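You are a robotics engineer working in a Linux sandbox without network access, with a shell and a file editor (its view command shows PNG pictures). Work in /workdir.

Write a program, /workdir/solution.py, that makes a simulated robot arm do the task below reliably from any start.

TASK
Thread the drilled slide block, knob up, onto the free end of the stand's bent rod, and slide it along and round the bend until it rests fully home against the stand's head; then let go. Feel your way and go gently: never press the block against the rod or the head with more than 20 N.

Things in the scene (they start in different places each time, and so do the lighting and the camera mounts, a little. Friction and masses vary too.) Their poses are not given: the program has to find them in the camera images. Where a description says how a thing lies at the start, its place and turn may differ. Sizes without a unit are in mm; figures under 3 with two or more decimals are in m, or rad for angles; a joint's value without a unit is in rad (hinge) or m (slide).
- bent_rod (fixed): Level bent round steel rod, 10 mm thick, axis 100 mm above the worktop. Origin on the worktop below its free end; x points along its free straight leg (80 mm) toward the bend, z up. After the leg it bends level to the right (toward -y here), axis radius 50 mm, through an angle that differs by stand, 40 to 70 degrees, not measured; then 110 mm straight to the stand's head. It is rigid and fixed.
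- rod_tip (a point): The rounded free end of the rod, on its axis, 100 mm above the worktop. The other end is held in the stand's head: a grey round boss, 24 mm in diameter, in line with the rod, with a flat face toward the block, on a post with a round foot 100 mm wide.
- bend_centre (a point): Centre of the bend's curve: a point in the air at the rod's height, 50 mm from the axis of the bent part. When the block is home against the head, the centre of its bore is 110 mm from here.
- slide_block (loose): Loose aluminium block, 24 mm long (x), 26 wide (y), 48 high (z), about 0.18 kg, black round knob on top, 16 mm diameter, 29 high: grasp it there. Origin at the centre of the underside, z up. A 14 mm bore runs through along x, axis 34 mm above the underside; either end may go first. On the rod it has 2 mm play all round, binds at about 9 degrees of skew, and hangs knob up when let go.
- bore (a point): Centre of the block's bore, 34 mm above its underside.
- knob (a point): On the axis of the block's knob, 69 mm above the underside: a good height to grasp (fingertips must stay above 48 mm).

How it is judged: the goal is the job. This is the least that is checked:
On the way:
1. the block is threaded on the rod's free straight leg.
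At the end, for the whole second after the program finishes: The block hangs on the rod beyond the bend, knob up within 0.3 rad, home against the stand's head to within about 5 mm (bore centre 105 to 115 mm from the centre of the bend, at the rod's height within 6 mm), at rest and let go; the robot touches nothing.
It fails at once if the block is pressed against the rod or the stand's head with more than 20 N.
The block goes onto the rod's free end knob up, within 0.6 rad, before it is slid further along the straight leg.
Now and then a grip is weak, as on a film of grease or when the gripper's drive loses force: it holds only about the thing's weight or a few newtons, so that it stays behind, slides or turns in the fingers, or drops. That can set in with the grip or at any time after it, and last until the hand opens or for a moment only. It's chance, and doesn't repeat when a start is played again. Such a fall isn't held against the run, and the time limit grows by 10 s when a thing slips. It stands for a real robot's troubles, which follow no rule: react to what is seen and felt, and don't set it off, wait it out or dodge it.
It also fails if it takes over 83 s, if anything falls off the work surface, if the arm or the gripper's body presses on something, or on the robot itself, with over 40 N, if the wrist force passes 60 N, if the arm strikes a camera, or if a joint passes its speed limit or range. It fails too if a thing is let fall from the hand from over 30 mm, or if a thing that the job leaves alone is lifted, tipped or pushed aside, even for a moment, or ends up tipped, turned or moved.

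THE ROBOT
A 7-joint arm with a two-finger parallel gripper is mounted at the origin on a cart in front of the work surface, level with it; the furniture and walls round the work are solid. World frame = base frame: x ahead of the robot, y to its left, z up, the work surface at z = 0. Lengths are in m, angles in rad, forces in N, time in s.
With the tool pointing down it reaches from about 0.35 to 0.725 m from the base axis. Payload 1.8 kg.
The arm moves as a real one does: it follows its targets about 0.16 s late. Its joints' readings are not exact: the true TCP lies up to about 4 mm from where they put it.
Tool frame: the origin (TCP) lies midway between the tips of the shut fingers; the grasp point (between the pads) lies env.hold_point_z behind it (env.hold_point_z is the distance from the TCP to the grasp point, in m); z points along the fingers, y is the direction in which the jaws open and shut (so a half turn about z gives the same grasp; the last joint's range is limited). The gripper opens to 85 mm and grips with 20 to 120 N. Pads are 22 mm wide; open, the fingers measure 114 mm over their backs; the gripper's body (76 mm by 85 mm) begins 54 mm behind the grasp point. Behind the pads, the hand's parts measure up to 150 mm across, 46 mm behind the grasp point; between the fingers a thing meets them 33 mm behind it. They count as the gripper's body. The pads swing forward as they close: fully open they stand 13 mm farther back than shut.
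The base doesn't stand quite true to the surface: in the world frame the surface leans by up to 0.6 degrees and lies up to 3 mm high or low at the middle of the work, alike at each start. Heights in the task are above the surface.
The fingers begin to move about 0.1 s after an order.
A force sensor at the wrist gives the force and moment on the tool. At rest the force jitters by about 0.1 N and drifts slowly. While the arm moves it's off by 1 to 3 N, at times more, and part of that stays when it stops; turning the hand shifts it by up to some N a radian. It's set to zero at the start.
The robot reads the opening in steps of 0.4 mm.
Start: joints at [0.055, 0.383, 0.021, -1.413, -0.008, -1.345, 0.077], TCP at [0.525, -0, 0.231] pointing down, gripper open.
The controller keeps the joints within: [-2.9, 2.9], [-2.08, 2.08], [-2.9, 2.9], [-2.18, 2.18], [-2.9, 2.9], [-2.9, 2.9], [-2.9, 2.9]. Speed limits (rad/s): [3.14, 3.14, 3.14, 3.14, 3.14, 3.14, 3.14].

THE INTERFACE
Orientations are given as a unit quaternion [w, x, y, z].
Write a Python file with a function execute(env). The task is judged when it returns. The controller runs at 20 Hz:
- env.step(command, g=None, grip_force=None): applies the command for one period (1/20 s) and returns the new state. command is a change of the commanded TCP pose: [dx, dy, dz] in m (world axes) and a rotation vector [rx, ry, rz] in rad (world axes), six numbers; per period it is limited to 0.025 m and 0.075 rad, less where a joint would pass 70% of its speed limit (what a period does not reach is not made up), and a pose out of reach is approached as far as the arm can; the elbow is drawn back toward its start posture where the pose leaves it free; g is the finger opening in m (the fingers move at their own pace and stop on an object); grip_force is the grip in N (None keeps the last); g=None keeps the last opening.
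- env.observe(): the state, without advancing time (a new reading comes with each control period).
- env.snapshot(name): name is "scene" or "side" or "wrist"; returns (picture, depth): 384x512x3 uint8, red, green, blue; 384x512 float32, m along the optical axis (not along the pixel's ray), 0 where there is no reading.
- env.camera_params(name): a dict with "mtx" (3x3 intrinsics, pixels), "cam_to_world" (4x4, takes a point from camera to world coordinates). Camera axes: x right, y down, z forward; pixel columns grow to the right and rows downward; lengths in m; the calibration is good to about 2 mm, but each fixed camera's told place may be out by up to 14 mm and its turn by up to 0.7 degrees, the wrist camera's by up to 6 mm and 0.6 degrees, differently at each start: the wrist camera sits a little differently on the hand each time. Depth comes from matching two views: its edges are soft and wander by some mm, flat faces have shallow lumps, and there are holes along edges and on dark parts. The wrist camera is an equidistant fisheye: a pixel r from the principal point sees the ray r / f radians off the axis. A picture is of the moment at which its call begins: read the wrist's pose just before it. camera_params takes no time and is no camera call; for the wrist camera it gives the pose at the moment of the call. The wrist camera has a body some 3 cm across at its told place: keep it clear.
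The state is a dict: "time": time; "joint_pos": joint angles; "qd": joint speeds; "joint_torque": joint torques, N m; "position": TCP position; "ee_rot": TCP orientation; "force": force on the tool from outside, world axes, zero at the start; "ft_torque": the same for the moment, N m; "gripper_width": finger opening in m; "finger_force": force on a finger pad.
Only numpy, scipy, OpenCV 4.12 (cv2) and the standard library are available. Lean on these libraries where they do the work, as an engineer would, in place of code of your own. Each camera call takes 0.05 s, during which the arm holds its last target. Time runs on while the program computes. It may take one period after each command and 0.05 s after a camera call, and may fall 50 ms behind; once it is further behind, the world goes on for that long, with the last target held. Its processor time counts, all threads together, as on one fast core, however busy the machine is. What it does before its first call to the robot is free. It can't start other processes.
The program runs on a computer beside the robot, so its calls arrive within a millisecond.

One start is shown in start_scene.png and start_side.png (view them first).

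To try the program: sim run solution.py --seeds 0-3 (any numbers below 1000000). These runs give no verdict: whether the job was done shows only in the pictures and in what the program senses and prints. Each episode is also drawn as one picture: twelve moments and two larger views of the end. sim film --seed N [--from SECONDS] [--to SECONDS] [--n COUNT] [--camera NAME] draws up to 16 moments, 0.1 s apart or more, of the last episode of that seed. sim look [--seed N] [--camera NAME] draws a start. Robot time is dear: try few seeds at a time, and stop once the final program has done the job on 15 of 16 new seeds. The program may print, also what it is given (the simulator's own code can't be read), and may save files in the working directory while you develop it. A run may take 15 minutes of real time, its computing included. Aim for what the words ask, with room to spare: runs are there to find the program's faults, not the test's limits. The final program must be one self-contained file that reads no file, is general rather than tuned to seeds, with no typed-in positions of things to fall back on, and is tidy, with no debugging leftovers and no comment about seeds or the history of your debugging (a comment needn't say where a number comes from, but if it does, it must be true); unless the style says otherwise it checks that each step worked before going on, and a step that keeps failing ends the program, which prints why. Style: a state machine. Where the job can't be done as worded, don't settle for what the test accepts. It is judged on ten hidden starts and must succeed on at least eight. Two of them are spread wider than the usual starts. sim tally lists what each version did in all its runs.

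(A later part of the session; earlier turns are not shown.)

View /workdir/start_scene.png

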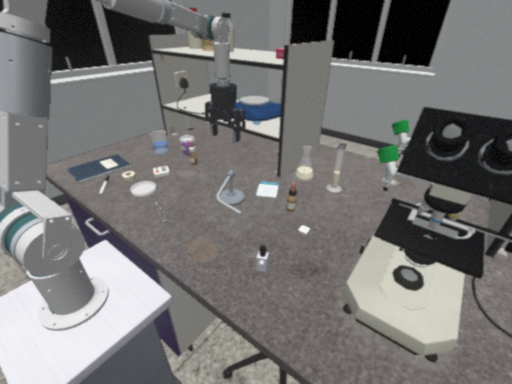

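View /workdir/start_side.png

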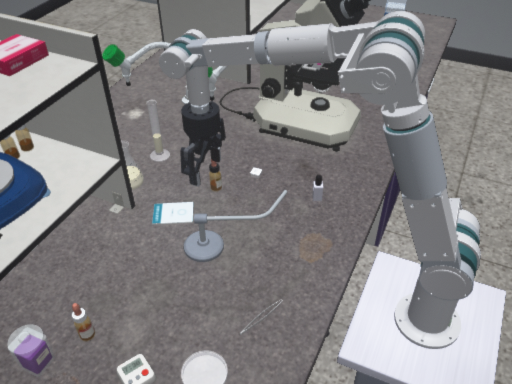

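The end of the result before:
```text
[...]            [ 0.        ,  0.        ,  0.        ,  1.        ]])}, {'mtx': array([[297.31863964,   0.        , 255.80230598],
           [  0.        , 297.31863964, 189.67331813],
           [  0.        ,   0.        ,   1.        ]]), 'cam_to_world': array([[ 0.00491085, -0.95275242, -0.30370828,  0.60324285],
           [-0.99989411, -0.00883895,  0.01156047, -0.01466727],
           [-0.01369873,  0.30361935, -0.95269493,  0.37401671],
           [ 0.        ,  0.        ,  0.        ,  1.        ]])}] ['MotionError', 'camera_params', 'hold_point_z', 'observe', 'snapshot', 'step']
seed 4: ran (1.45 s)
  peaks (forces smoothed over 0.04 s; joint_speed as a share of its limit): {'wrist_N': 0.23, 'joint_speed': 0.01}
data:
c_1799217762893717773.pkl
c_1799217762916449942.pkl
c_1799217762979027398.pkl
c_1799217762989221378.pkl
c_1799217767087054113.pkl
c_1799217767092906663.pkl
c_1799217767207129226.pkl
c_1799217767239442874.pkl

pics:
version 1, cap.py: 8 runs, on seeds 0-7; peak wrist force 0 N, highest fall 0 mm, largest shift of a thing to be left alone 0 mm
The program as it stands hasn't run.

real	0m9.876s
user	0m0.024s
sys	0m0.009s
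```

```bash
cd /workdir; cat > v.py <<'E'
import pickle,glob,cv2,numpy as np
D=[pickle.load(open(f,'rb')) for f in sorted(glob.glob('data/c_*'))]
for n in ('scene','side','wrist'):
    ims=[d[n][0][:,:,::-1] for d in D]
    cv2.imwrite(f'pics/all_{n}.png',np.vstack([np.hstack(ims[i:i+3]) for i in (0,3)]+[np.hstack(ims[6:8]+[ims[0]*0])]))
d=D[0]
rows=[]
for n in ('scene','side','wrist'):
    im,dp,p=d[n]
    c=cv2.applyColorMap(np.clip(dp/(1.6 if n!='wrist' else .6)*255,0,255).astype('uint8'),cv2.COLORMAP_TURBO);c[dp==0]=0
    rows.append(np.vstack([im[:,:,::-1],c]))
cv2.imwrite('pics/d.png',np.hstack(rows))
E
python3 v.py
```

View /workdir/pics/all_side.png

View /workdir/pics/all_wrist.png

View /workdir/pics/d.png

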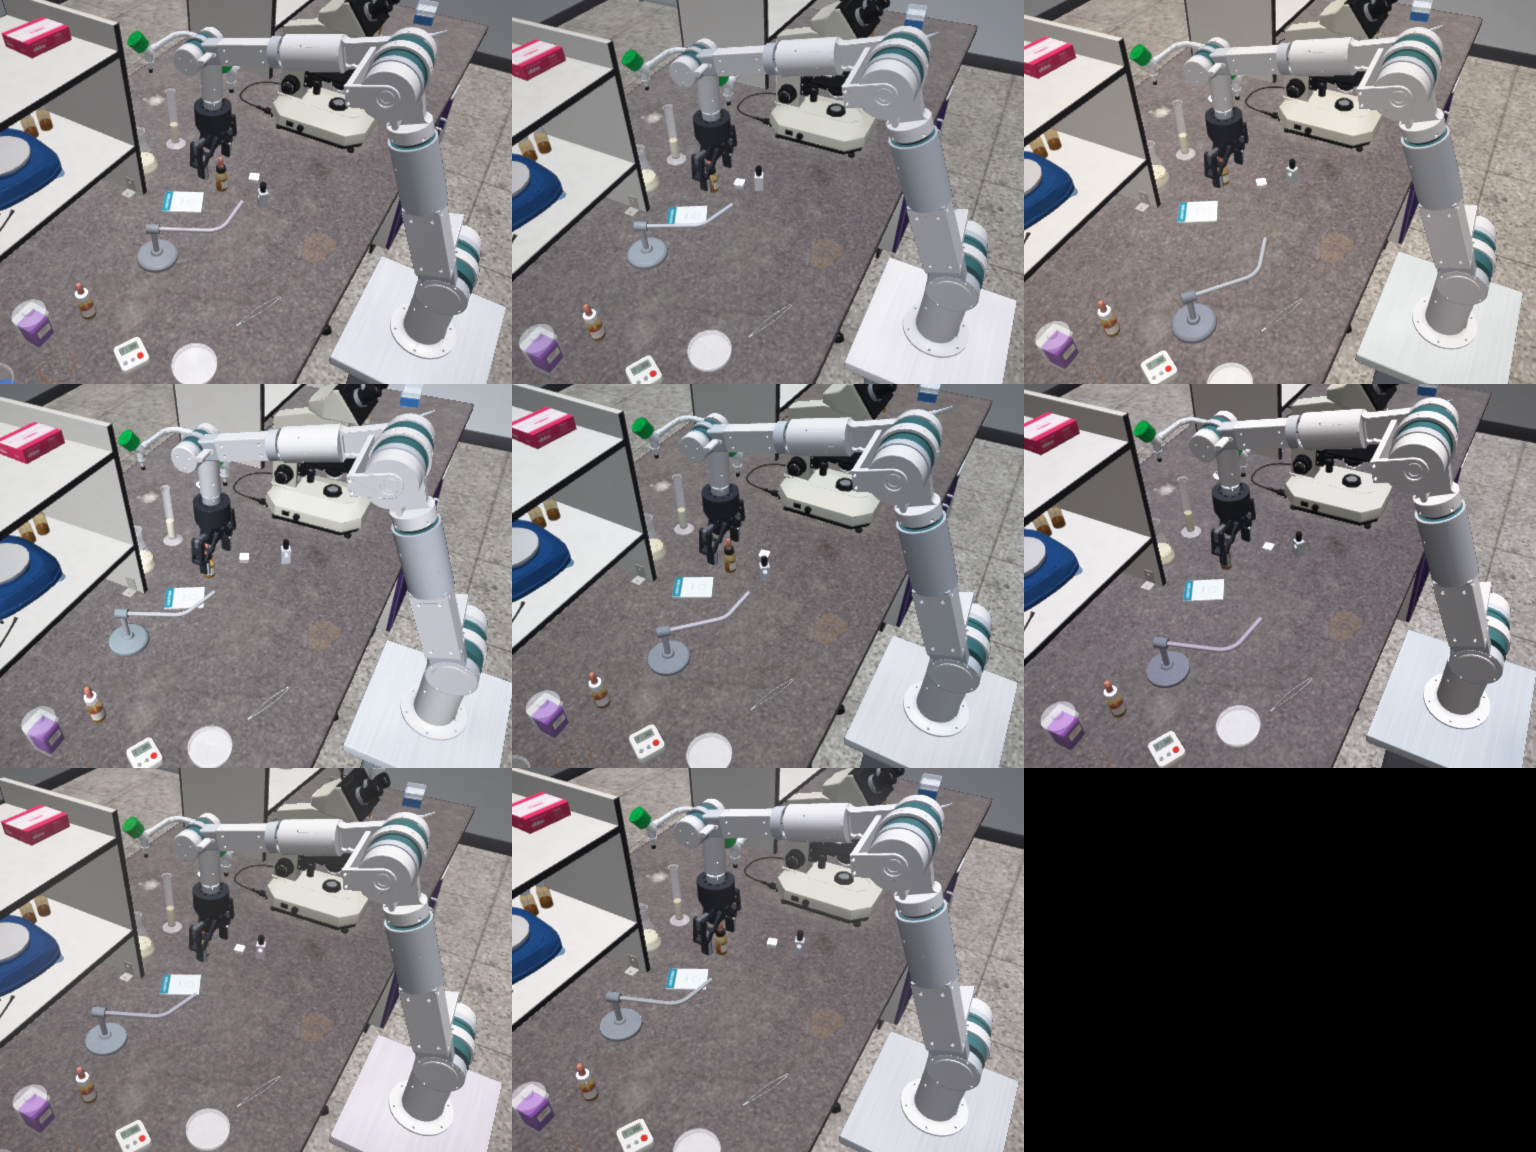

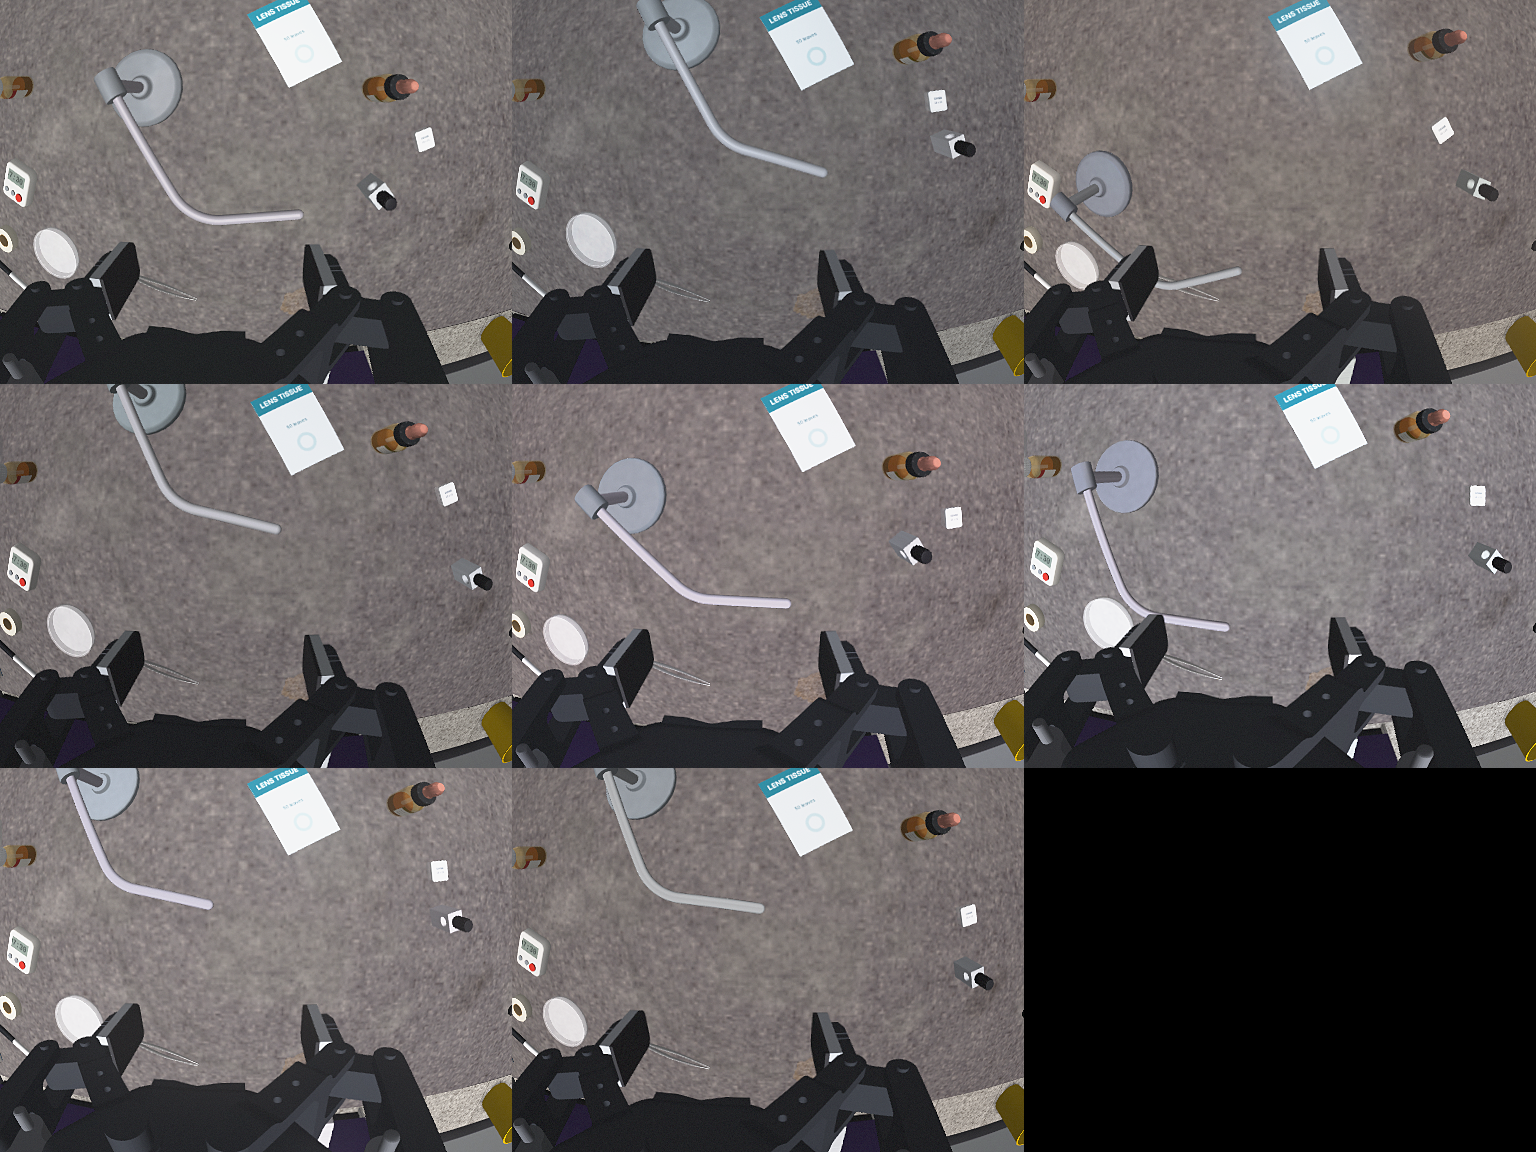

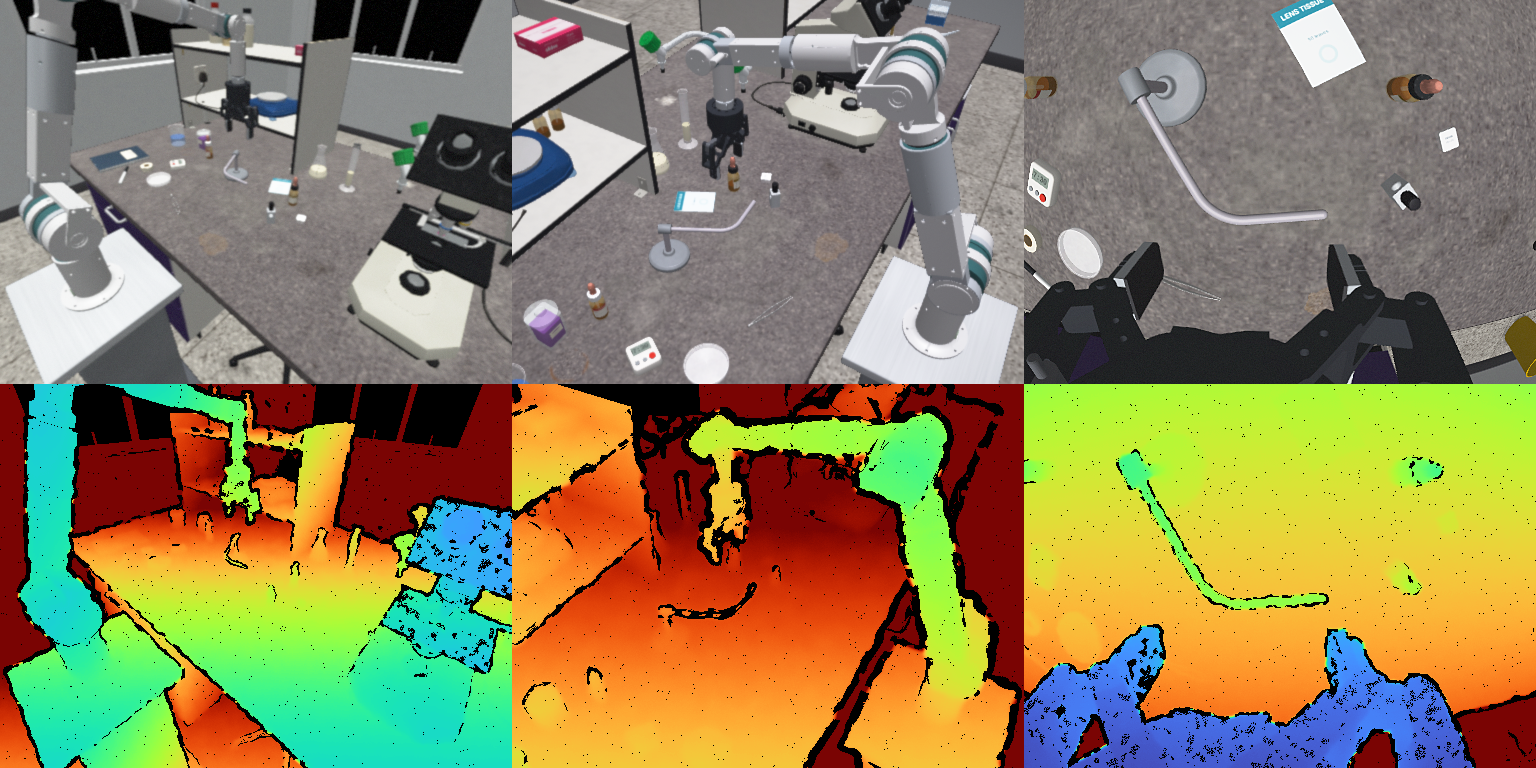

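```bash
cd /workdir; cat > v2.py <<'E'
import pickle,glob,cv2,numpy as np
D=[pickle.load(open(f,'rb')) for f in sorted(glob.glob('data/c_*'))]
out=[]
for d in D:
    im,dp,p=d['wrist'];K=p['mtx'];T=p['cam_to_world']
    v,u=np.mgrid[:384,:512];x=(u-K[0,2])/K[0,0];y=(v-K[1,2])/K[1,1];r=np.hypot(x,y)
    P=np.dstack([x*np.tan(r)/r,y*np.tan(r)/r,np.ones_like(r)])*dp[...,None]@T[:3,:3].T+T[:3,3]
    m=(dp>0)&(abs(P[...,2])<.02)
    for t in (.01,.004,.003):
        A=np.c_[P[m][:,:2]-[.5,0],np.ones(m.sum())];c=np.linalg.lstsq(A,P[m][:,2],rcond=None)[0]
        h=P[...,2]-(P[...,:2]-[.5,0])@c[:2]-c[2];m=(dp>0)&(abs(h)<t)
    print(np.round(c*1000,1),h[m].std())
    n,l,s,_=cv2.connectedComponentsWithStats(((h>.025)&(h<.15)&(dp>0)).astype('uint8'))
    for i in range(1,n):
        if s[i,4]>100: print('   ',s[i,4],np.round(np.median(P[l==i],0),3),np.round(np.percentile(h[l==i],[10,50,90,99])*1000))
    c=cv2.applyColorMap(np.clip((h+.01)/.13*255,0,255).astype('uint8'),cv2.COLORMAP_TURBO);c[dp==0]=0
    c2=cv2.applyColorMap(np.clip((h+.004)/.008*255,0,255).astype('uint8'),cv2.COLORMAP_TURBO);c2[dp==0]=0
    out.append(np.vstack([c,c2]))
cv2.imwrite('pics/d.png',np.hstack(out[:3]))
E
python3 v2.py
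```

View /workdir/pics/d.png

```text
[-4.4 13.   5.9] 0.000887894290173855
    3569 [0.553 0.095 0.109] [ 41. 102. 109. 112.]
    1044 [ 0.622 -0.152  0.071] [ 35.  67. 101. 110.]
    452 [0.647 0.325 0.059] [30. 49. 63. 69.]
    613 [ 0.497 -0.159  0.052] [29. 48. 75. 77.]
[-3.4 16.6  8.4] 0.0008789992949851692
    3553 [0.616 0.06  0.11 ] [ 43. 102. 107. 111.]
    1105 [ 0.671 -0.177  0.072] [ 35.  68. 100. 109.]
    454 [0.642 0.321 0.06 ] [29. 47. 64. 69.]
    591 [ 0.562 -0.242  0.05 ] [29. 46. 70. 76.]
[-4.1 10.7  4. ] 0.0008884930728029478
    1136 [ 0.676 -0.182  0.064] [ 33.  63.  97. 110.]
    444 [0.643 0.331 0.053] [29. 46. 60. 65.]
    501 [ 0.506 -0.277  0.049] [30. 48. 72. 77.]
    1412 [0.487 0.241 0.103] [ 33.  97. 109. 112.]
    664 [0.409 0.079 0.107] [ 77. 101. 105. 108.]
[-1.2  3.5  1. ] 0.0008856371878637723
    2922 [0.61  0.08  0.103] [ 39. 102. 105. 107.]
    1077 [ 0.663 -0.165  0.064] [ 36.  63. 100. 111.]
    537 [0.644 0.324 0.051] [30. 49. 72. 77.]
    552 [ 0.498 -0.317  0.045] [29. 45. 73. 78.]
[-4.7 11.6  5.7] 0.000887487022615213
    1150 [ 0.63  -0.163  0.068] [ 35.  64.  98. 110.]
    506 [0.646 0.325 0.056] [29. 47. 63. 69.]
    3272 [0.541 0.119 0.109] [ 40. 103. 108. 113.]
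    636 [ 0.534 -0.182  0.051] [31. 48. 76. 78.]
[-1.1  7.3 -2.3] 0.0008938255977564356
    1118 [ 0.678 -0.165  0.065] [ 35.  69.  98. 110.]
    565 [0.653 0.326 0.052] [30. 52. 70. 77.]
    2191 [0.596 0.19  0.1  ] [ 36. 101. 109. 113.]
    537 [ 0.52  -0.303  0.043] [29. 48. 73. 77.]
    563 [0.46  0.079 0.101] [ 65. 102. 105. 134.]
[-4.3 10.5 -1.3] 0.0008929456747635042
    2629 [0.624 0.148 0.101] [ 42. 101. 105. 111.]
    1055 [ 0.695 -0.19   0.061] [ 35.  65.  96. 110.]
    542 [0.645 0.327 0.051] [31. 50. 70. 76.]
    572 [ 0.552 -0.267  0.043] [29. 47. 73. 77.]
[-7.4  6.4  1.9] 0.0008892535255245694
    2905 [0.616 0.117 0.104] [ 38. 102. 106. 110.]
    1094 [ 0.662 -0.19   0.067] [ 35.  67.  98. 111.]
    497 [0.645 0.331 0.051] [29. 48. 63. 70.]
    509 [ 0.477 -0.3    0.046] [29. 46. 71. 78.]
```

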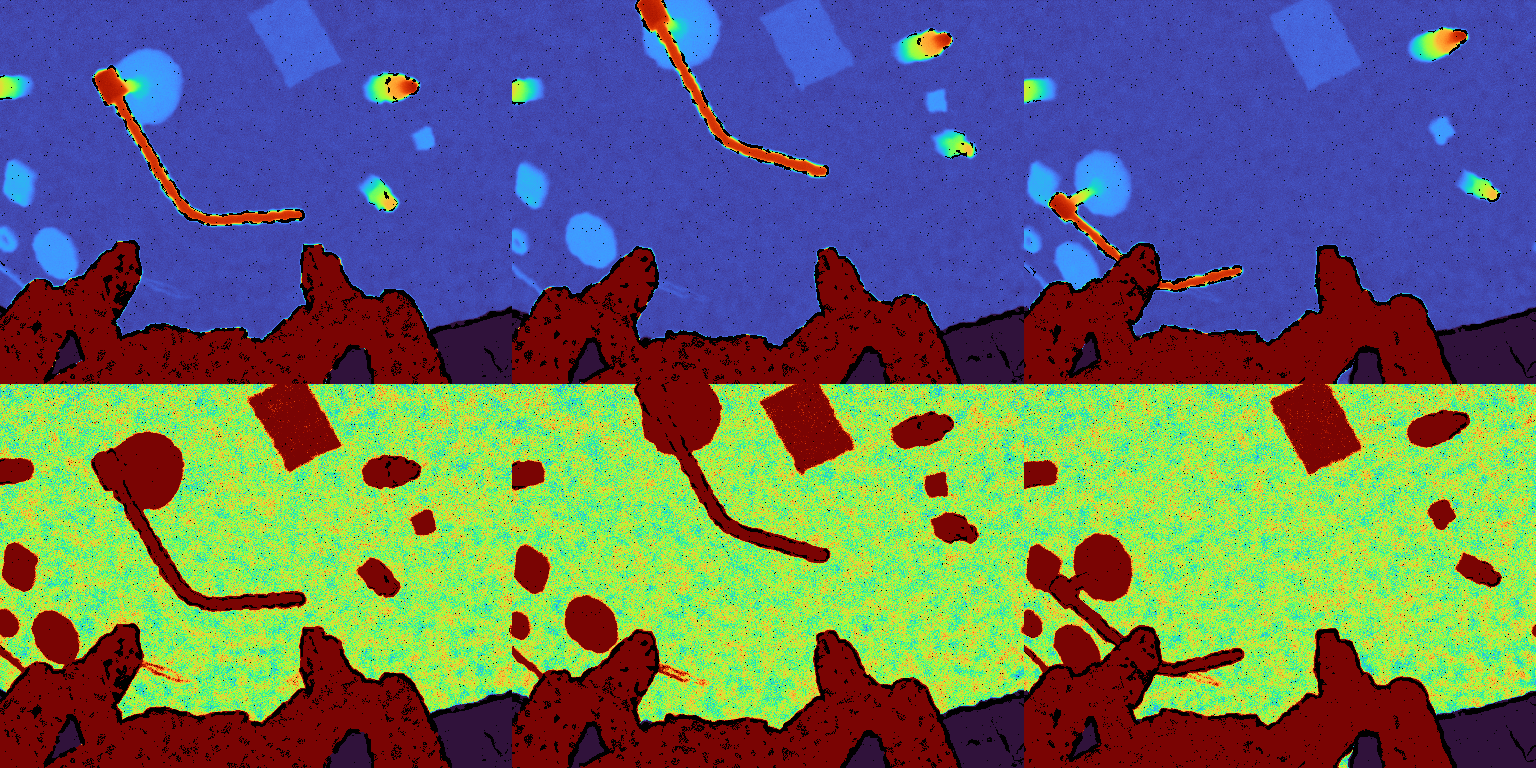

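```bash
cd /workdir; cat > cap2.py <<'E'
import numpy as np, pickle, time, cv2
from scipy.spatial.transform import Rotation as Ro
def down(yaw): return Ro.from_euler('z',yaw)*Ro.from_euler('x',np.pi)
def execute(env):
    log=[];shots=[]
    s=env.observe(); cur=[s['position'].copy(),Ro.from_quat(np.roll(s['ee_rot'],-1))]
    def step(p,R,**k):
        s=env.step(np.r_[p-cur[0],(R*cur[1].inv()).as_rotvec()],**k);cur[:]=[p,R];log.append((s,p,R.as_matrix()));return s
    def move(p,R,v=.25,w=1.,settle=8,**k):
        p0,R0=cur;p=np.array(p);rv=(R*R0.inv()).as_rotvec()
        n=int(max(np.linalg.norm(p-p0)/v,np.linalg.norm(rv)/w)*1.5/.05)+2
        for i in range(1,n+1):
            a=i/n;a=a*a*(3-2*a);step(p0+(p-p0)*a,Ro.from_rotvec(rv*a)*R0,**k)
        for i in range(settle): s=step(p,R,**k)
        print(round(s['time'],2),np.round((s['position']-p)*1000,1),np.round(s['force'],1),np.round(s['ft_torque'],2),s['gripper_width'],s['finger_force'])
    def snap():
        p=env.camera_params('wrist');s=env.observe();im,dp=env.snapshot('wrist');shots.append((im,dp,p,s))
        K=p['mtx'];T=p['cam_to_world']
        v,u=np.mgrid[:384,:512];x=(u-K[0,2])/K[0,0];y=(v-K[1,2])/K[1,1];r=np.hypot(x,y)
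        P=np.dstack([x*np.tan(r)/r,y*np.tan(r)/r,np.ones_like(r)])*dp[...,None]@T[:3,:3].T+T[:3,3]
        m=(dp>0)&(abs(P[...,2])<.02)
        for t in (.01,.004,.003):
            A=np.c_[P[m][:,:2]-[.5,0],np.ones(m.sum())];c=np.linalg.lstsq(A,P[m][:,2],rcond=None)[0]
            h=P[...,2]-(P[...,:2]-[.5,0])@c[:2]-c[2];m=(dp>0)&(abs(h)<t)
        h[dp==0]=-1
        return im,P,h,c
    move([.48,0,.32],down(0))
    im,P,h,c=snap()
    n,l,st,_=cv2.connectedComponentsWithStats(((h>.025)&(h<.15)).astype('uint8'))
    for i in range(1,n):
        m=l==i
        if st[i,4]>100 and .065<np.percentile(h[m],99)<.085 and P[m][:,1].mean()<0 and np.ptp(im[m].mean(0))<12: k=np.median(P[m&(h>.06)],0)
    rod=P[(h>.095)&(h<.108)&(P[...,1]>-.1)&(P[...,1]<.3)&(P[...,0]<.7)];tip=rod[rod[:,1].argmin()]
    print(k,tip)
    for yaw,z,back in((0,.16,.05),(0,.12,0),(np.pi/2,.16,.05),(np.pi/2,.12,0)):
        move([k[0]-back*np.cos(yaw),k[1]-back*np.sin(yaw),z],down(yaw));im,P,h,c=snap()
    m=(h>.065)&(h<.085)&(np.linalg.norm(P[...,:2]-k[:2],axis=2)<.025);k=np.median(P[m],0);print(k)
    move([k[0],k[1],.1],down(yaw),g=.045);move([k[0],k[1],.058],down(yaw),v=.08);snap()
    move([k[0],k[1],.058],down(yaw),g=0,grip_force=60,settle=16);snap()
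    move([k[0],k[1],.124],down(yaw),v=.1);snap()
    move([tip[0],tip[1]-.04,.124],down(yaw));snap()
    move([k[0],k[1],.124],down(yaw))
    move([k[0],k[1],.062],down(yaw),v=.1)
    for i in range(60):
        s=step(cur[0]-[0,0,.0002],cur[1]);print(np.round([cur[0][2]*1e3,s['position'][2]*1e3,s['force'][2]],2),end='')
        if s['force'][2]>8:break
    move(cur[0],cur[1])
    pickle.dump((shots,log),open('data/e_%d.pkl'%time.time_ns(),'wb'))
E
time sim run cap2.py --seeds 0-2
cat > v3.py <<'E'
import pickle,glob,cv2,numpy as np
for j,f in enumerate(sorted(glob.glob('data/e_*'))):
    sh,log=pickle.load(open(f,'rb'))
    ims=[s[0][:,:,::-1] for s in sh]
    cv2.imwrite(f'pics/e{j}.png',np.vstack([np.hstack(ims[i:i+3]) for i in (0,3,6)]))
E
python3 v3.py
```

View /workdir/pics/e0.png

View /workdir/pics/e1.png

```text
seed 0: ran (20.3 s)
  peaks (forces smoothed over 0.04 s; joint_speed as a share of its limit): {'wrist_N': 9.88, 'joint_speed': 0.3}
  printed:
    1.1 [ 0.2 -7.2  0.4] [-0.   0.  -0.1] [0.02 0.01 0.01] 0.085314 0.0
    [ 0.56022699 -0.24323272  0.07757417] [ 0.53135155 -0.06475591  0.10394665]
    3.4 [ 1.3 -6.1  0.8] [-0.3 -0.1  0.1] [0.01 0.02 0.01] 0.085314 0.0
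    4.3 [ 0.9 -7.7  1. ] [ 0.   0.  -0.1] [ 0.02  0.01 -0.01] 0.085314 0.0
    7.2 [-0.  -7.9  0.8] [-0.8 -0.2 -0. ] [ 0.    0.04 -0.  ] 0.085314 0.0
    8.1 [ -1.3 -12.1   0.7] [-0.6 -0.5  0.3] [-0.02  0.04  0.01] 0.085314 0.0
    [ 0.5641593  -0.24853636  0.08106645]
    8.75 [-0.9 -8.3  0.7] [-0.3 -0.1 -0.1] [ 0.02  0.03 -0.  ] 0.044958 0.0
    10.0 [ 0.2 -7.4  0.6] [-0.7 -0.5  0.1] [-0.01  0.04 -0.  ] 0.044958 0.0
    10.95 [-0.4 -7.5  0.1] [-2.1  0.   0. ] [0.08 0.38 0.01] 0.013451999999999999 58.45122034836095
    12.45 [ 0.4 -7.4  0.6] [-0.8 -0.2 -2.2] [-0.01  0.03  0.01] 0.013451999999999999 58.44901859178208
    13.85 [ 0.4 -8.2  0.9] [-0.7 -0.3 -2.3] [-0.01  0.04  0.  ] 0.013451999999999999 58.47335501719499
    15.25 [ 0.7 -5.3  0.7] [-0.6 -0.3 -2.2] [-0.02  0.04  0.01] 0.013451999999999999 58.479528220777865
    16.65 [ 0.4 -7.8  0.9] [-0.7 -0.3 -2.2] [-0.02  0.05 -0.  ] 0.013451999999999999 58.483278510393575
    [61.8  62.84 -2.27][61.6  62.79 -2.2 ][61.4  62.68 -2.15][61.2  62.51 -2.16][61.   62.31 -2.2 ][60.8  62.1  -2.27][60.6  61.9  -2.21][60.4  61.71 -2.13][60.2  61.52 -2.04][60.   61.31 -2.09][59.8  61.1  -2.18][59.6  60.89 -2.16][59.4  60.7  -2.21][59.2  60.5  -2.33][59.   60.29 -2.2 ][58.8  60.08 -2.24][58.6  59.88 -2.26][58.4  59.69 -2.45][58.2  59.49 -2.52][58.   59.28 -2.51][57.8  59.08 -2.36][57.6  58.89 -2.38][57.4  58.69 -2.22][57.2  58.5  -2.45][57.   58.31 -2.3 ][56.8 58.1 -2.1][56.6  58.08 -1.11][56.4  58.07 -0.52][56.2  58.06  0.1 ][56.   58.03  1.26][55.8  58.01  2.17][55.6  57.99  3.4 ][55.4  57.98  4.59][55.2  57.96  5.84][55.   57.95  6.7 ][54.8  57.94  7.36][54.6  57.93  8.  ]19.0 [ 0.6 -8.1  3.3] [-3.8  1.3  9.2] [0.46 0.65 0.02] 0.013451999999999999 59.87600719265174
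seed 1: ran (20.95 s)
  peaks (forces smoothed over 0.04 s; joint_speed as a share of its limit): {'wrist_N': 10.25, 'joint_speed': 0.7}
  printed:
    1.1 [ 0.2 -7.2  0.4] [-0.2  0.1  0.1] [0.02 0.01 0.  ] 0.085314 0.0
    [ 0.50407037 -0.27774122  0.07222382] [ 0.22173174 -0.05337368  0.10455269]
    3.55 [ 1.3 -6.2  0.7] [ 0.   0.3 -0.1] [0.02 0.01 0.  ] 0.085314 0.0
    4.45 [ 0.1 -8.7  1.1] [-0.3 -0.1  0.2] [0.01 0.01 0.01] 0.085314 0.0
    7.35 [ 0.2 -7.9  0.8] [-0.3  0.3  0. ] [0.02 0.03 0.01] 0.085314 0.0
    8.25 [ -1.2 -11.2   0.7] [-0.4  0.1  0.1] [-0.02  0.02  0.  ] 0.085314 0.0
    [ 0.50175773 -0.28524342  0.07799357]
    8.9 [-0.7 -8.8  1.1] [-0.1  0.5 -0. ] [ 0.01  0.   -0.01] 0.044958 0.0
    10.15 [ 0.1 -7.4  0.6] [-0.   0.5  0.1] [ 0.01  0.02 -0.01] 0.044958 0.0
    11.1 [ 0.5 -7.2  0.2] [ 0.4  0.7 -0.8] [ 0.04 -0.06 -0.01] 0.013805999999999999 58.478771402151324
    12.6 [ 0.4 -7.4  0.6] [-0.1  0.5 -1.2] [0.   0.03 0.01] 0.013805999999999999 58.49317132757278
    15.15 [ 15.2 -16.    0.6] [-0.1  0.3 -1.5] [ 0.    0.03 -0.  ] 0.013098 58.55151831172407
    17.7 [ 15.1 -15.7  -1.5] [ 0.2  1.  -1.7] [ 0.02  0.02 -0.  ] 0.013098 58.552131350152194
    19.1 [ 15.2 -16.9   0.6] [-0.8  2.1  9.5] [0.42 0.26 0.  ] 0.013098 59.71552794333547
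    [61.8  62.56  9.45]19.65 [ 15.3 -16.9   0.8] [-0.9  2.1 10.1] [0.45 0.31 0.  ] 0.013098 59.78111306671053
seed 2: ran (21.65 s)
  peaks (forces smoothed over 0.04 s; joint_speed as a share of its limit): {'wrist_N': 9.5, 'joint_speed': 0.3}
  printed:
    1.1 [ 0.2 -7.2  0.4] [-0.  -0.1  0.1] [ 0.02  0.02 -0.  ] 0.085314 0.0
    [ 0.49564787 -0.3165796   0.06933104] [ 0.55928328 -0.03231749  0.09726095]
    3.75 [ 1.1 -6.9  0.7] [-0.2 -0.1  0.3] [0.02 0.01 0.01] 0.085314 0.0
    4.65 [-0.2 -8.8  1.1] [-0.1 -0.4  0.3] [0.   0.03 0.01] 0.085314 0.0
    7.55 [ 0.2 -7.8  0.7] [-0.2  0.1  0. ] [0.01 0.02 0.01] 0.085314 0.0
    8.45 [ -1.6 -11.4   0.6] [ 0.2 -0.7 -0. ] [-0.01  0.03 -0.01] 0.085314 0.0
    [ 0.50310627 -0.31933134  0.07509286]
    9.1 [-0.3 -7.   0.7] [-0.2  0.1  0. ] [-0.    0.02 -0.01] 0.044958 0.0
    10.35 [ 0.2 -7.4  0.6] [-0.2  0.  -0.1] [ 0.    0.03 -0.  ] 0.044958 0.0
    11.3 [-0.2 -7.5  0. ] [-0.6  0.  -1.2] [0.   0.14 0.  ] 0.014513999999999999 35.356094312451205
    12.8 [ 0.4 -7.4  0.6] [-0.1  0.1 -2.1] [-0.01  0.01 -0.  ] 0.014513999999999999 35.17921936885146
    14.85 [-0.1 -7.9  1.1] [-0.2 -0.  -2.1] [-0.02  0.03  0.  ] 0.013451999999999999 58.54897213401273
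    16.9 [ 2.1 -4.9  0.7] [-0.3 -0.1 -1.5] [0.01 0.02 0.  ] 0.013451999999999999 58.54647047119215
    18.3 [ 0.3 -7.8  0.9] [-0.1  0.2 -1.7] [0.01 0.02 0.01] 0.013451999999999999 58.54590044240467
    [61.8  62.85 -1.83][61.6  62.81 -1.81][61.4  62.71 -1.76][61.2  62.54 -1.88][61.   62.34 -2.02][60.8  62.14 -2.01][60.6  61.94 -1.82][60.4  61.73 -1.77][60.2  61.53 -1.9 ][60.   61.33 -1.81][59.8  61.14 -1.92][59.6  60.94 -1.94][59.4  60.74 -1.94][59.2  60.54 -2.03][59.   60.34 -1.97][58.8  60.15 -1.92][58.6  59.95 -1.86][58.4  59.76 -1.58][58.2  59.71 -1.11][58.   59.66 -0.46][57.8  59.62  0.19][57.6  59.57  0.9 ][57.4  59.53  1.66][57.2  59.49  2.43][57.   59.45  3.41][56.8  59.4   4.44][56.6  59.35  5.51][56.4  59.3   6.44][56.2  59.26  7.08][56.   59.22  7.68][55.8  59.19  8.05]20.35 [ 0.3 -9.8  3.3] [-1.8  0.9  9.3] [0.38 0.38 0.02] 0.013451999999999999 59.70277574029751
seed 0 drawn, picture: /workdir/pics/film_11_0.png
seed 1 drawn, picture: /workdir/pics/film_11_1.png
seed 2 drawn, picture: /workdir/pics/film_11_2.png
3 run

real	0m25.357s
user	0m0.018s
sys	0m0.011s
```

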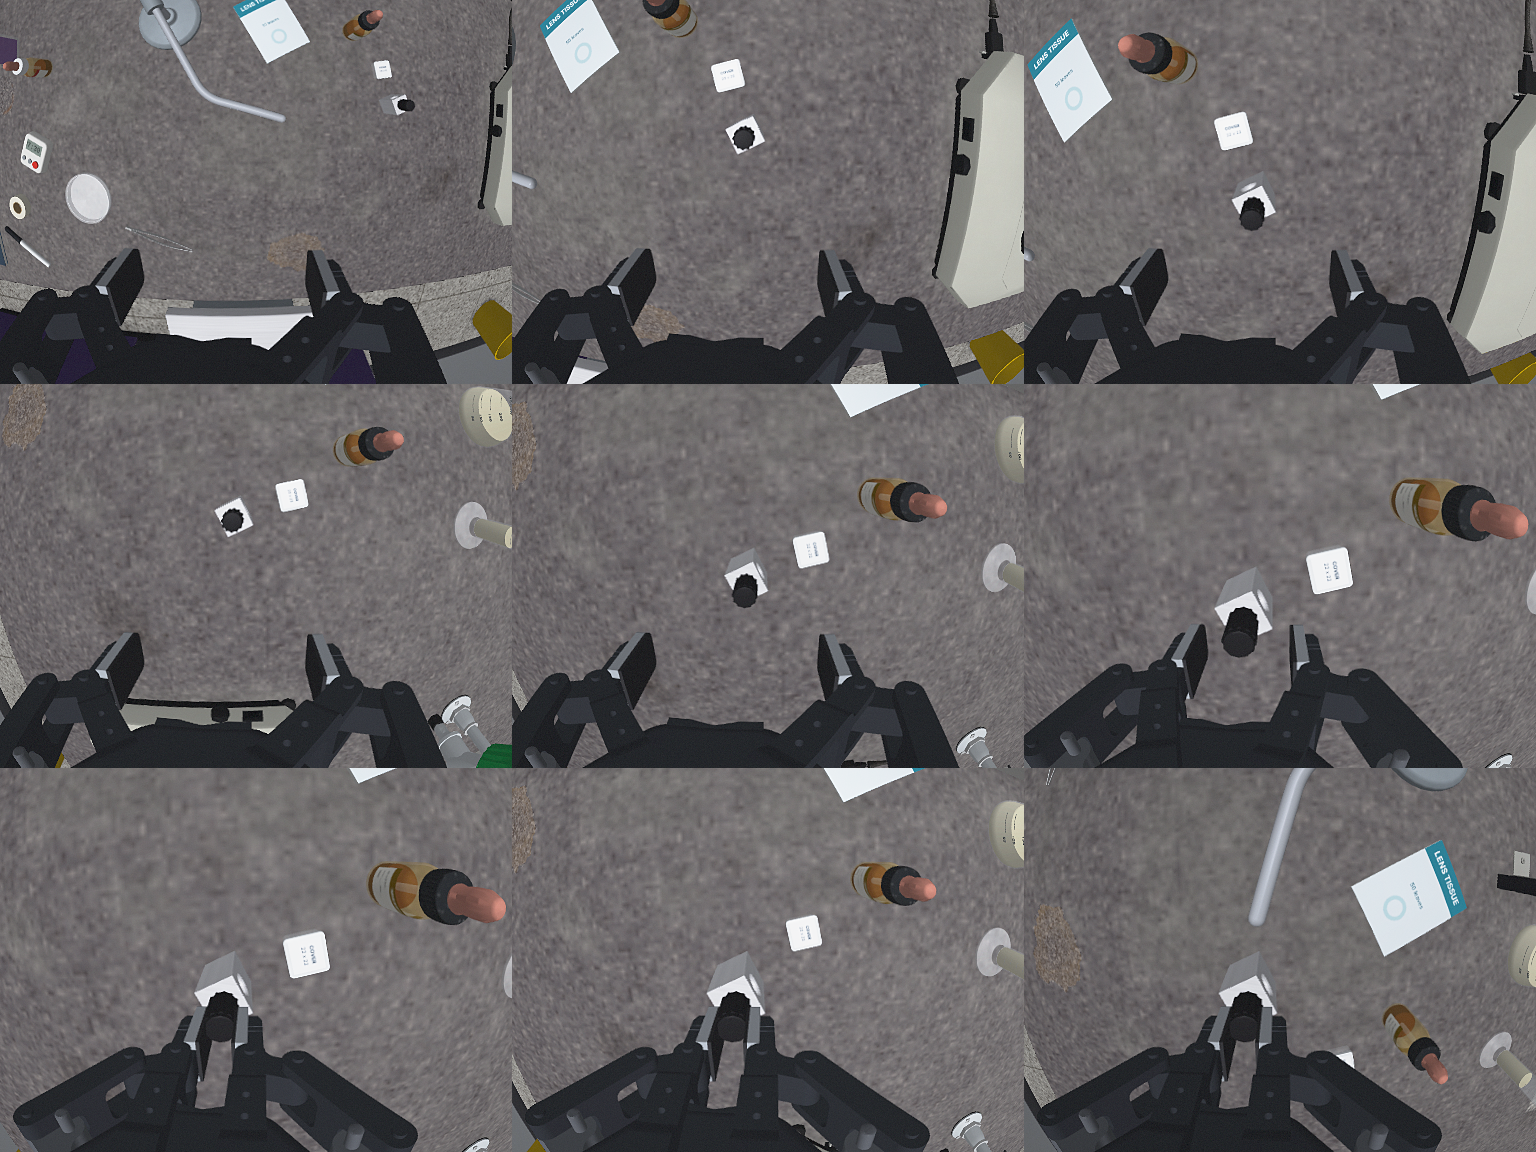

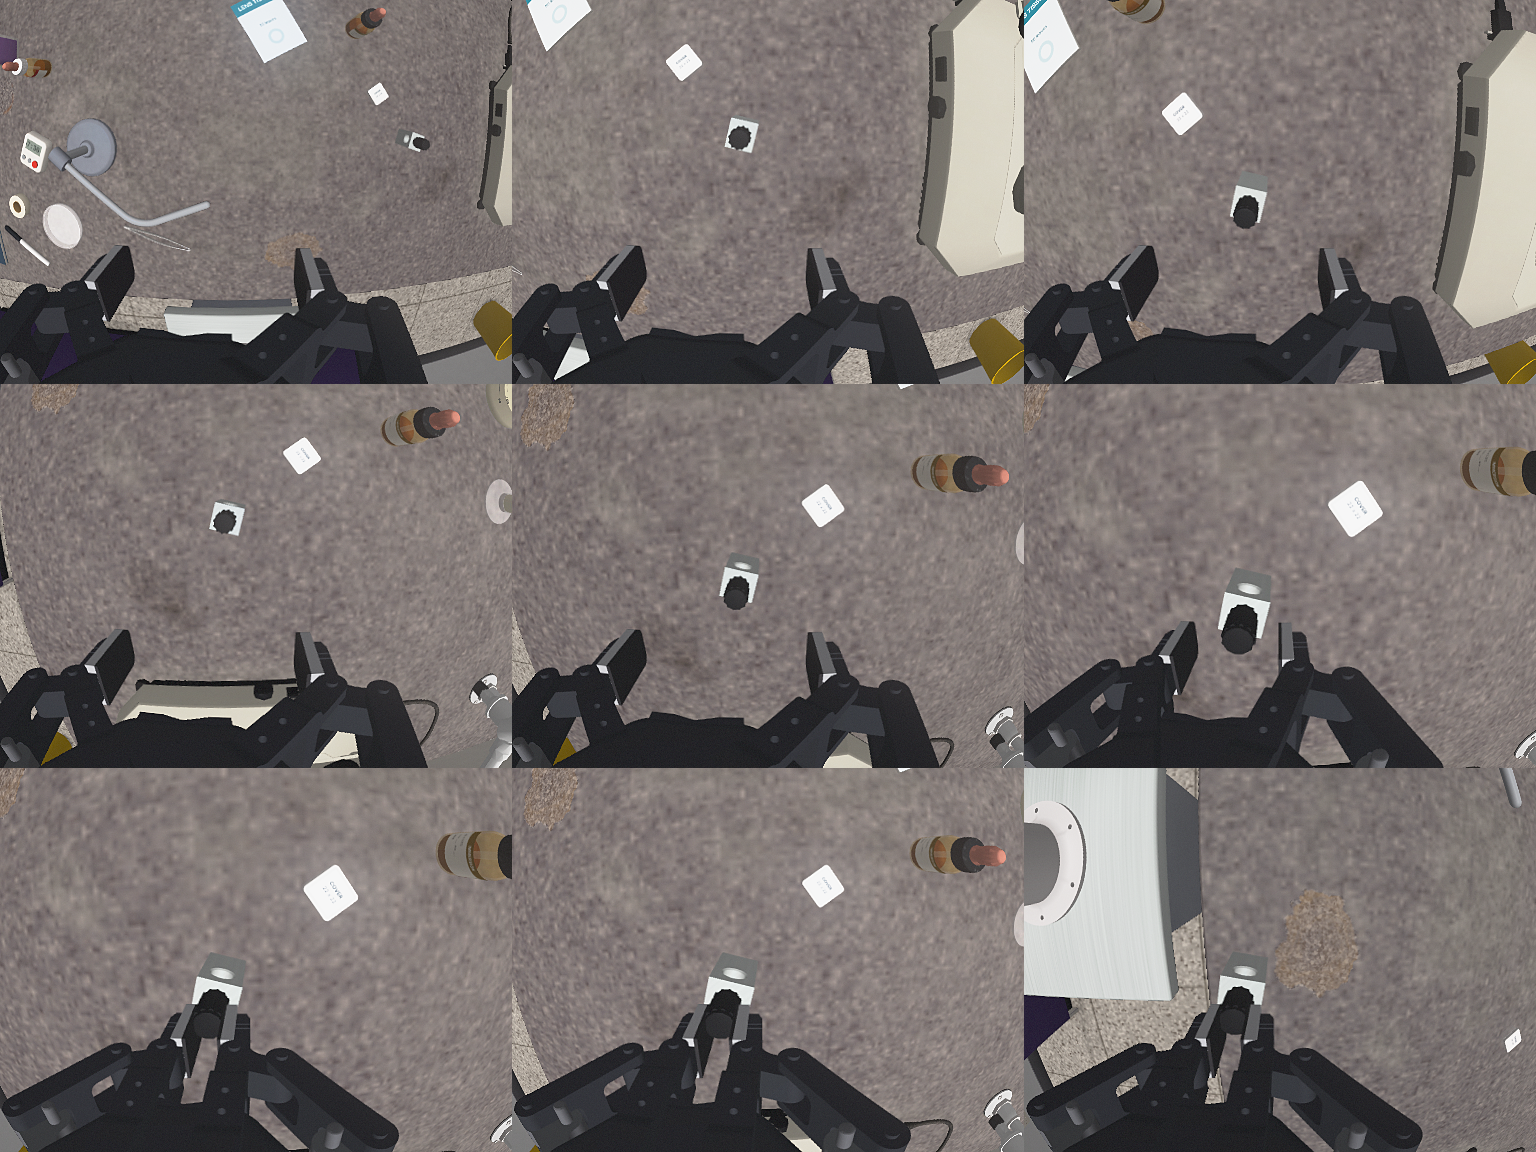

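```bash
cd /workdir; cat > plot.py <<'E'
import cv2,numpy as np
def plot(t,panels,fn,W=1500,H=210):
    out=[]
    for name,Y in panels:
        Y=np.asarray(Y,float).reshape(len(t),-1);im=np.full((H,W,3),255,'uint8');lo,hi=np.nanmin(Y),np.nanmax(Y)+1e-9
        X=lambda x:(60+(x-t[0])/(t[-1]-t[0])*(W-70));F=lambda y:H-15-(y-lo)/(hi-lo)*(H-30)
        for y in np.linspace(lo,hi,5): cv2.line(im,(60,int(F(y))),(W,int(F(y))),(225,)*3);cv2.putText(im,'%.1f'%y,(2,int(F(y))+4),0,.4,(0,0,0))
        if lo<0<hi: cv2.line(im,(60,int(F(0))),(W,int(F(0))),(120,)*3)
        for x in np.arange(np.ceil(t[0]),t[-1],1 if t[-1]-t[0]<30 else 2): cv2.line(im,(int(X(x)),0),(int(X(x)),H),(225,)*3);cv2.putText(im,'%d'%x,(int(X(x)),H-2),0,.35,(0,0,0))
        for k in range(Y.shape[1]): cv2.polylines(im,[np.c_[X(np.array(t)),F(Y[:,k])].astype('int32')],False,[(0,0,220),(0,160,0),(220,0,0),(0,0,0),(200,0,200),(0,180,220),(200,200,0)][k],1,cv2.LINE_AA)
        cv2.putText(im,name,(70,14),0,.5,(0,0,0));out.append(im)
    cv2.imwrite(fn,np.vstack(out))
E
cat > v4.py <<'E'
import pickle,glob,cv2,numpy as np
from plot import plot
from scipy.spatial.transform import Rotation as Ro
fs=sorted(glob.glob('data/e_*'))
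sh,log=pickle.load(open(fs[0],'rb'))
t=np.array([l[0]['time'] for l in log]);p=np.array([l[0]['position'] for l in log]);c=np.array([l[1] for l in log])
R=Ro.from_quat(np.roll([l[0]['ee_rot'] for l in log],-1,1));C=Ro.from_matrix([l[2] for l in log])
cd=np.vstack([c[:1]]*2+[c[:-2]]);Cd=C[np.maximum(np.arange(len(t))-2,0)]
plot(t,[('cmd',c*1000),('err delayed',np.clip((p-cd+[0,.0075,0])*1000,-10,10)),('rot err',np.clip(np.degrees((R*Cd.inv()).as_rotvec()),-3,3)),('F',[l[0]['force'] for l in log]),('q',[l[0]['joint_pos'] for l in log])],'pics/p.png')
z=[]
for f in fs:
    sh,log=pickle.load(open(f,'rb'))
    z.append(np.hstack([cv2.resize(sh[i][0][170:290,170:290,::-1],None,fx=3,fy=3,interpolation=cv2.INTER_CUBIC) for i in (2,4,7)]+[cv2.resize(cv2.applyColorMap(np.clip((sh[7][1][170:290,170:290]-.1)/.13*255,0,255).astype('uint8'),cv2.COLORMAP_TURBO),None,fx=3,fy=3,interpolation=0)]))
cv2.imwrite('pics/z.png',np.vstack(z))
s=sh[7];T=np.eye(4);T[:3,:3]=Ro.from_quat(np.roll(s[3]['ee_rot'],-1)).as_matrix();T[:3,3]=s[3]['position'];print(np.linalg.inv(T)@s[2]['cam_to_world'])
s=sh[0];T=np.eye(4);T[:3,:3]=Ro.from_quat(np.roll(s[3]['ee_rot'],-1)).as_matrix();T[:3,3]=s[3]['position'];print(np.linalg.inv(T)@s[2]['cam_to_world'])
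E
python3 v4.py
```

View /workdir/pics/p.png

View /workdir/pics/z.png

```text
[[-9.25958525e-05 -9.53421638e-01 -3.01640798e-01  7.83025319e-02]
 [ 9.99999992e-01 -6.18006783e-05 -1.11635256e-04  2.04797714e-02]
 [ 8.77938632e-05 -3.01640805e-01  9.53421636e-01 -1.43890120e-01]
 [ 0.00000000e+00  0.00000000e+00  0.00000000e+00  1.00000000e+00]]
[[-9.33288714e-05 -9.53421612e-01 -3.01640882e-01  7.83035048e-02]
 [ 9.99999992e-01 -6.30411833e-05 -1.10144367e-04  2.04809310e-02]
 [ 8.59982219e-05 -3.01640890e-01  9.53421610e-01 -1.43890996e-01]
 [ 0.00000000e+00  0.00000000e+00  0.00000000e+00  1.00000000e+00]]
```

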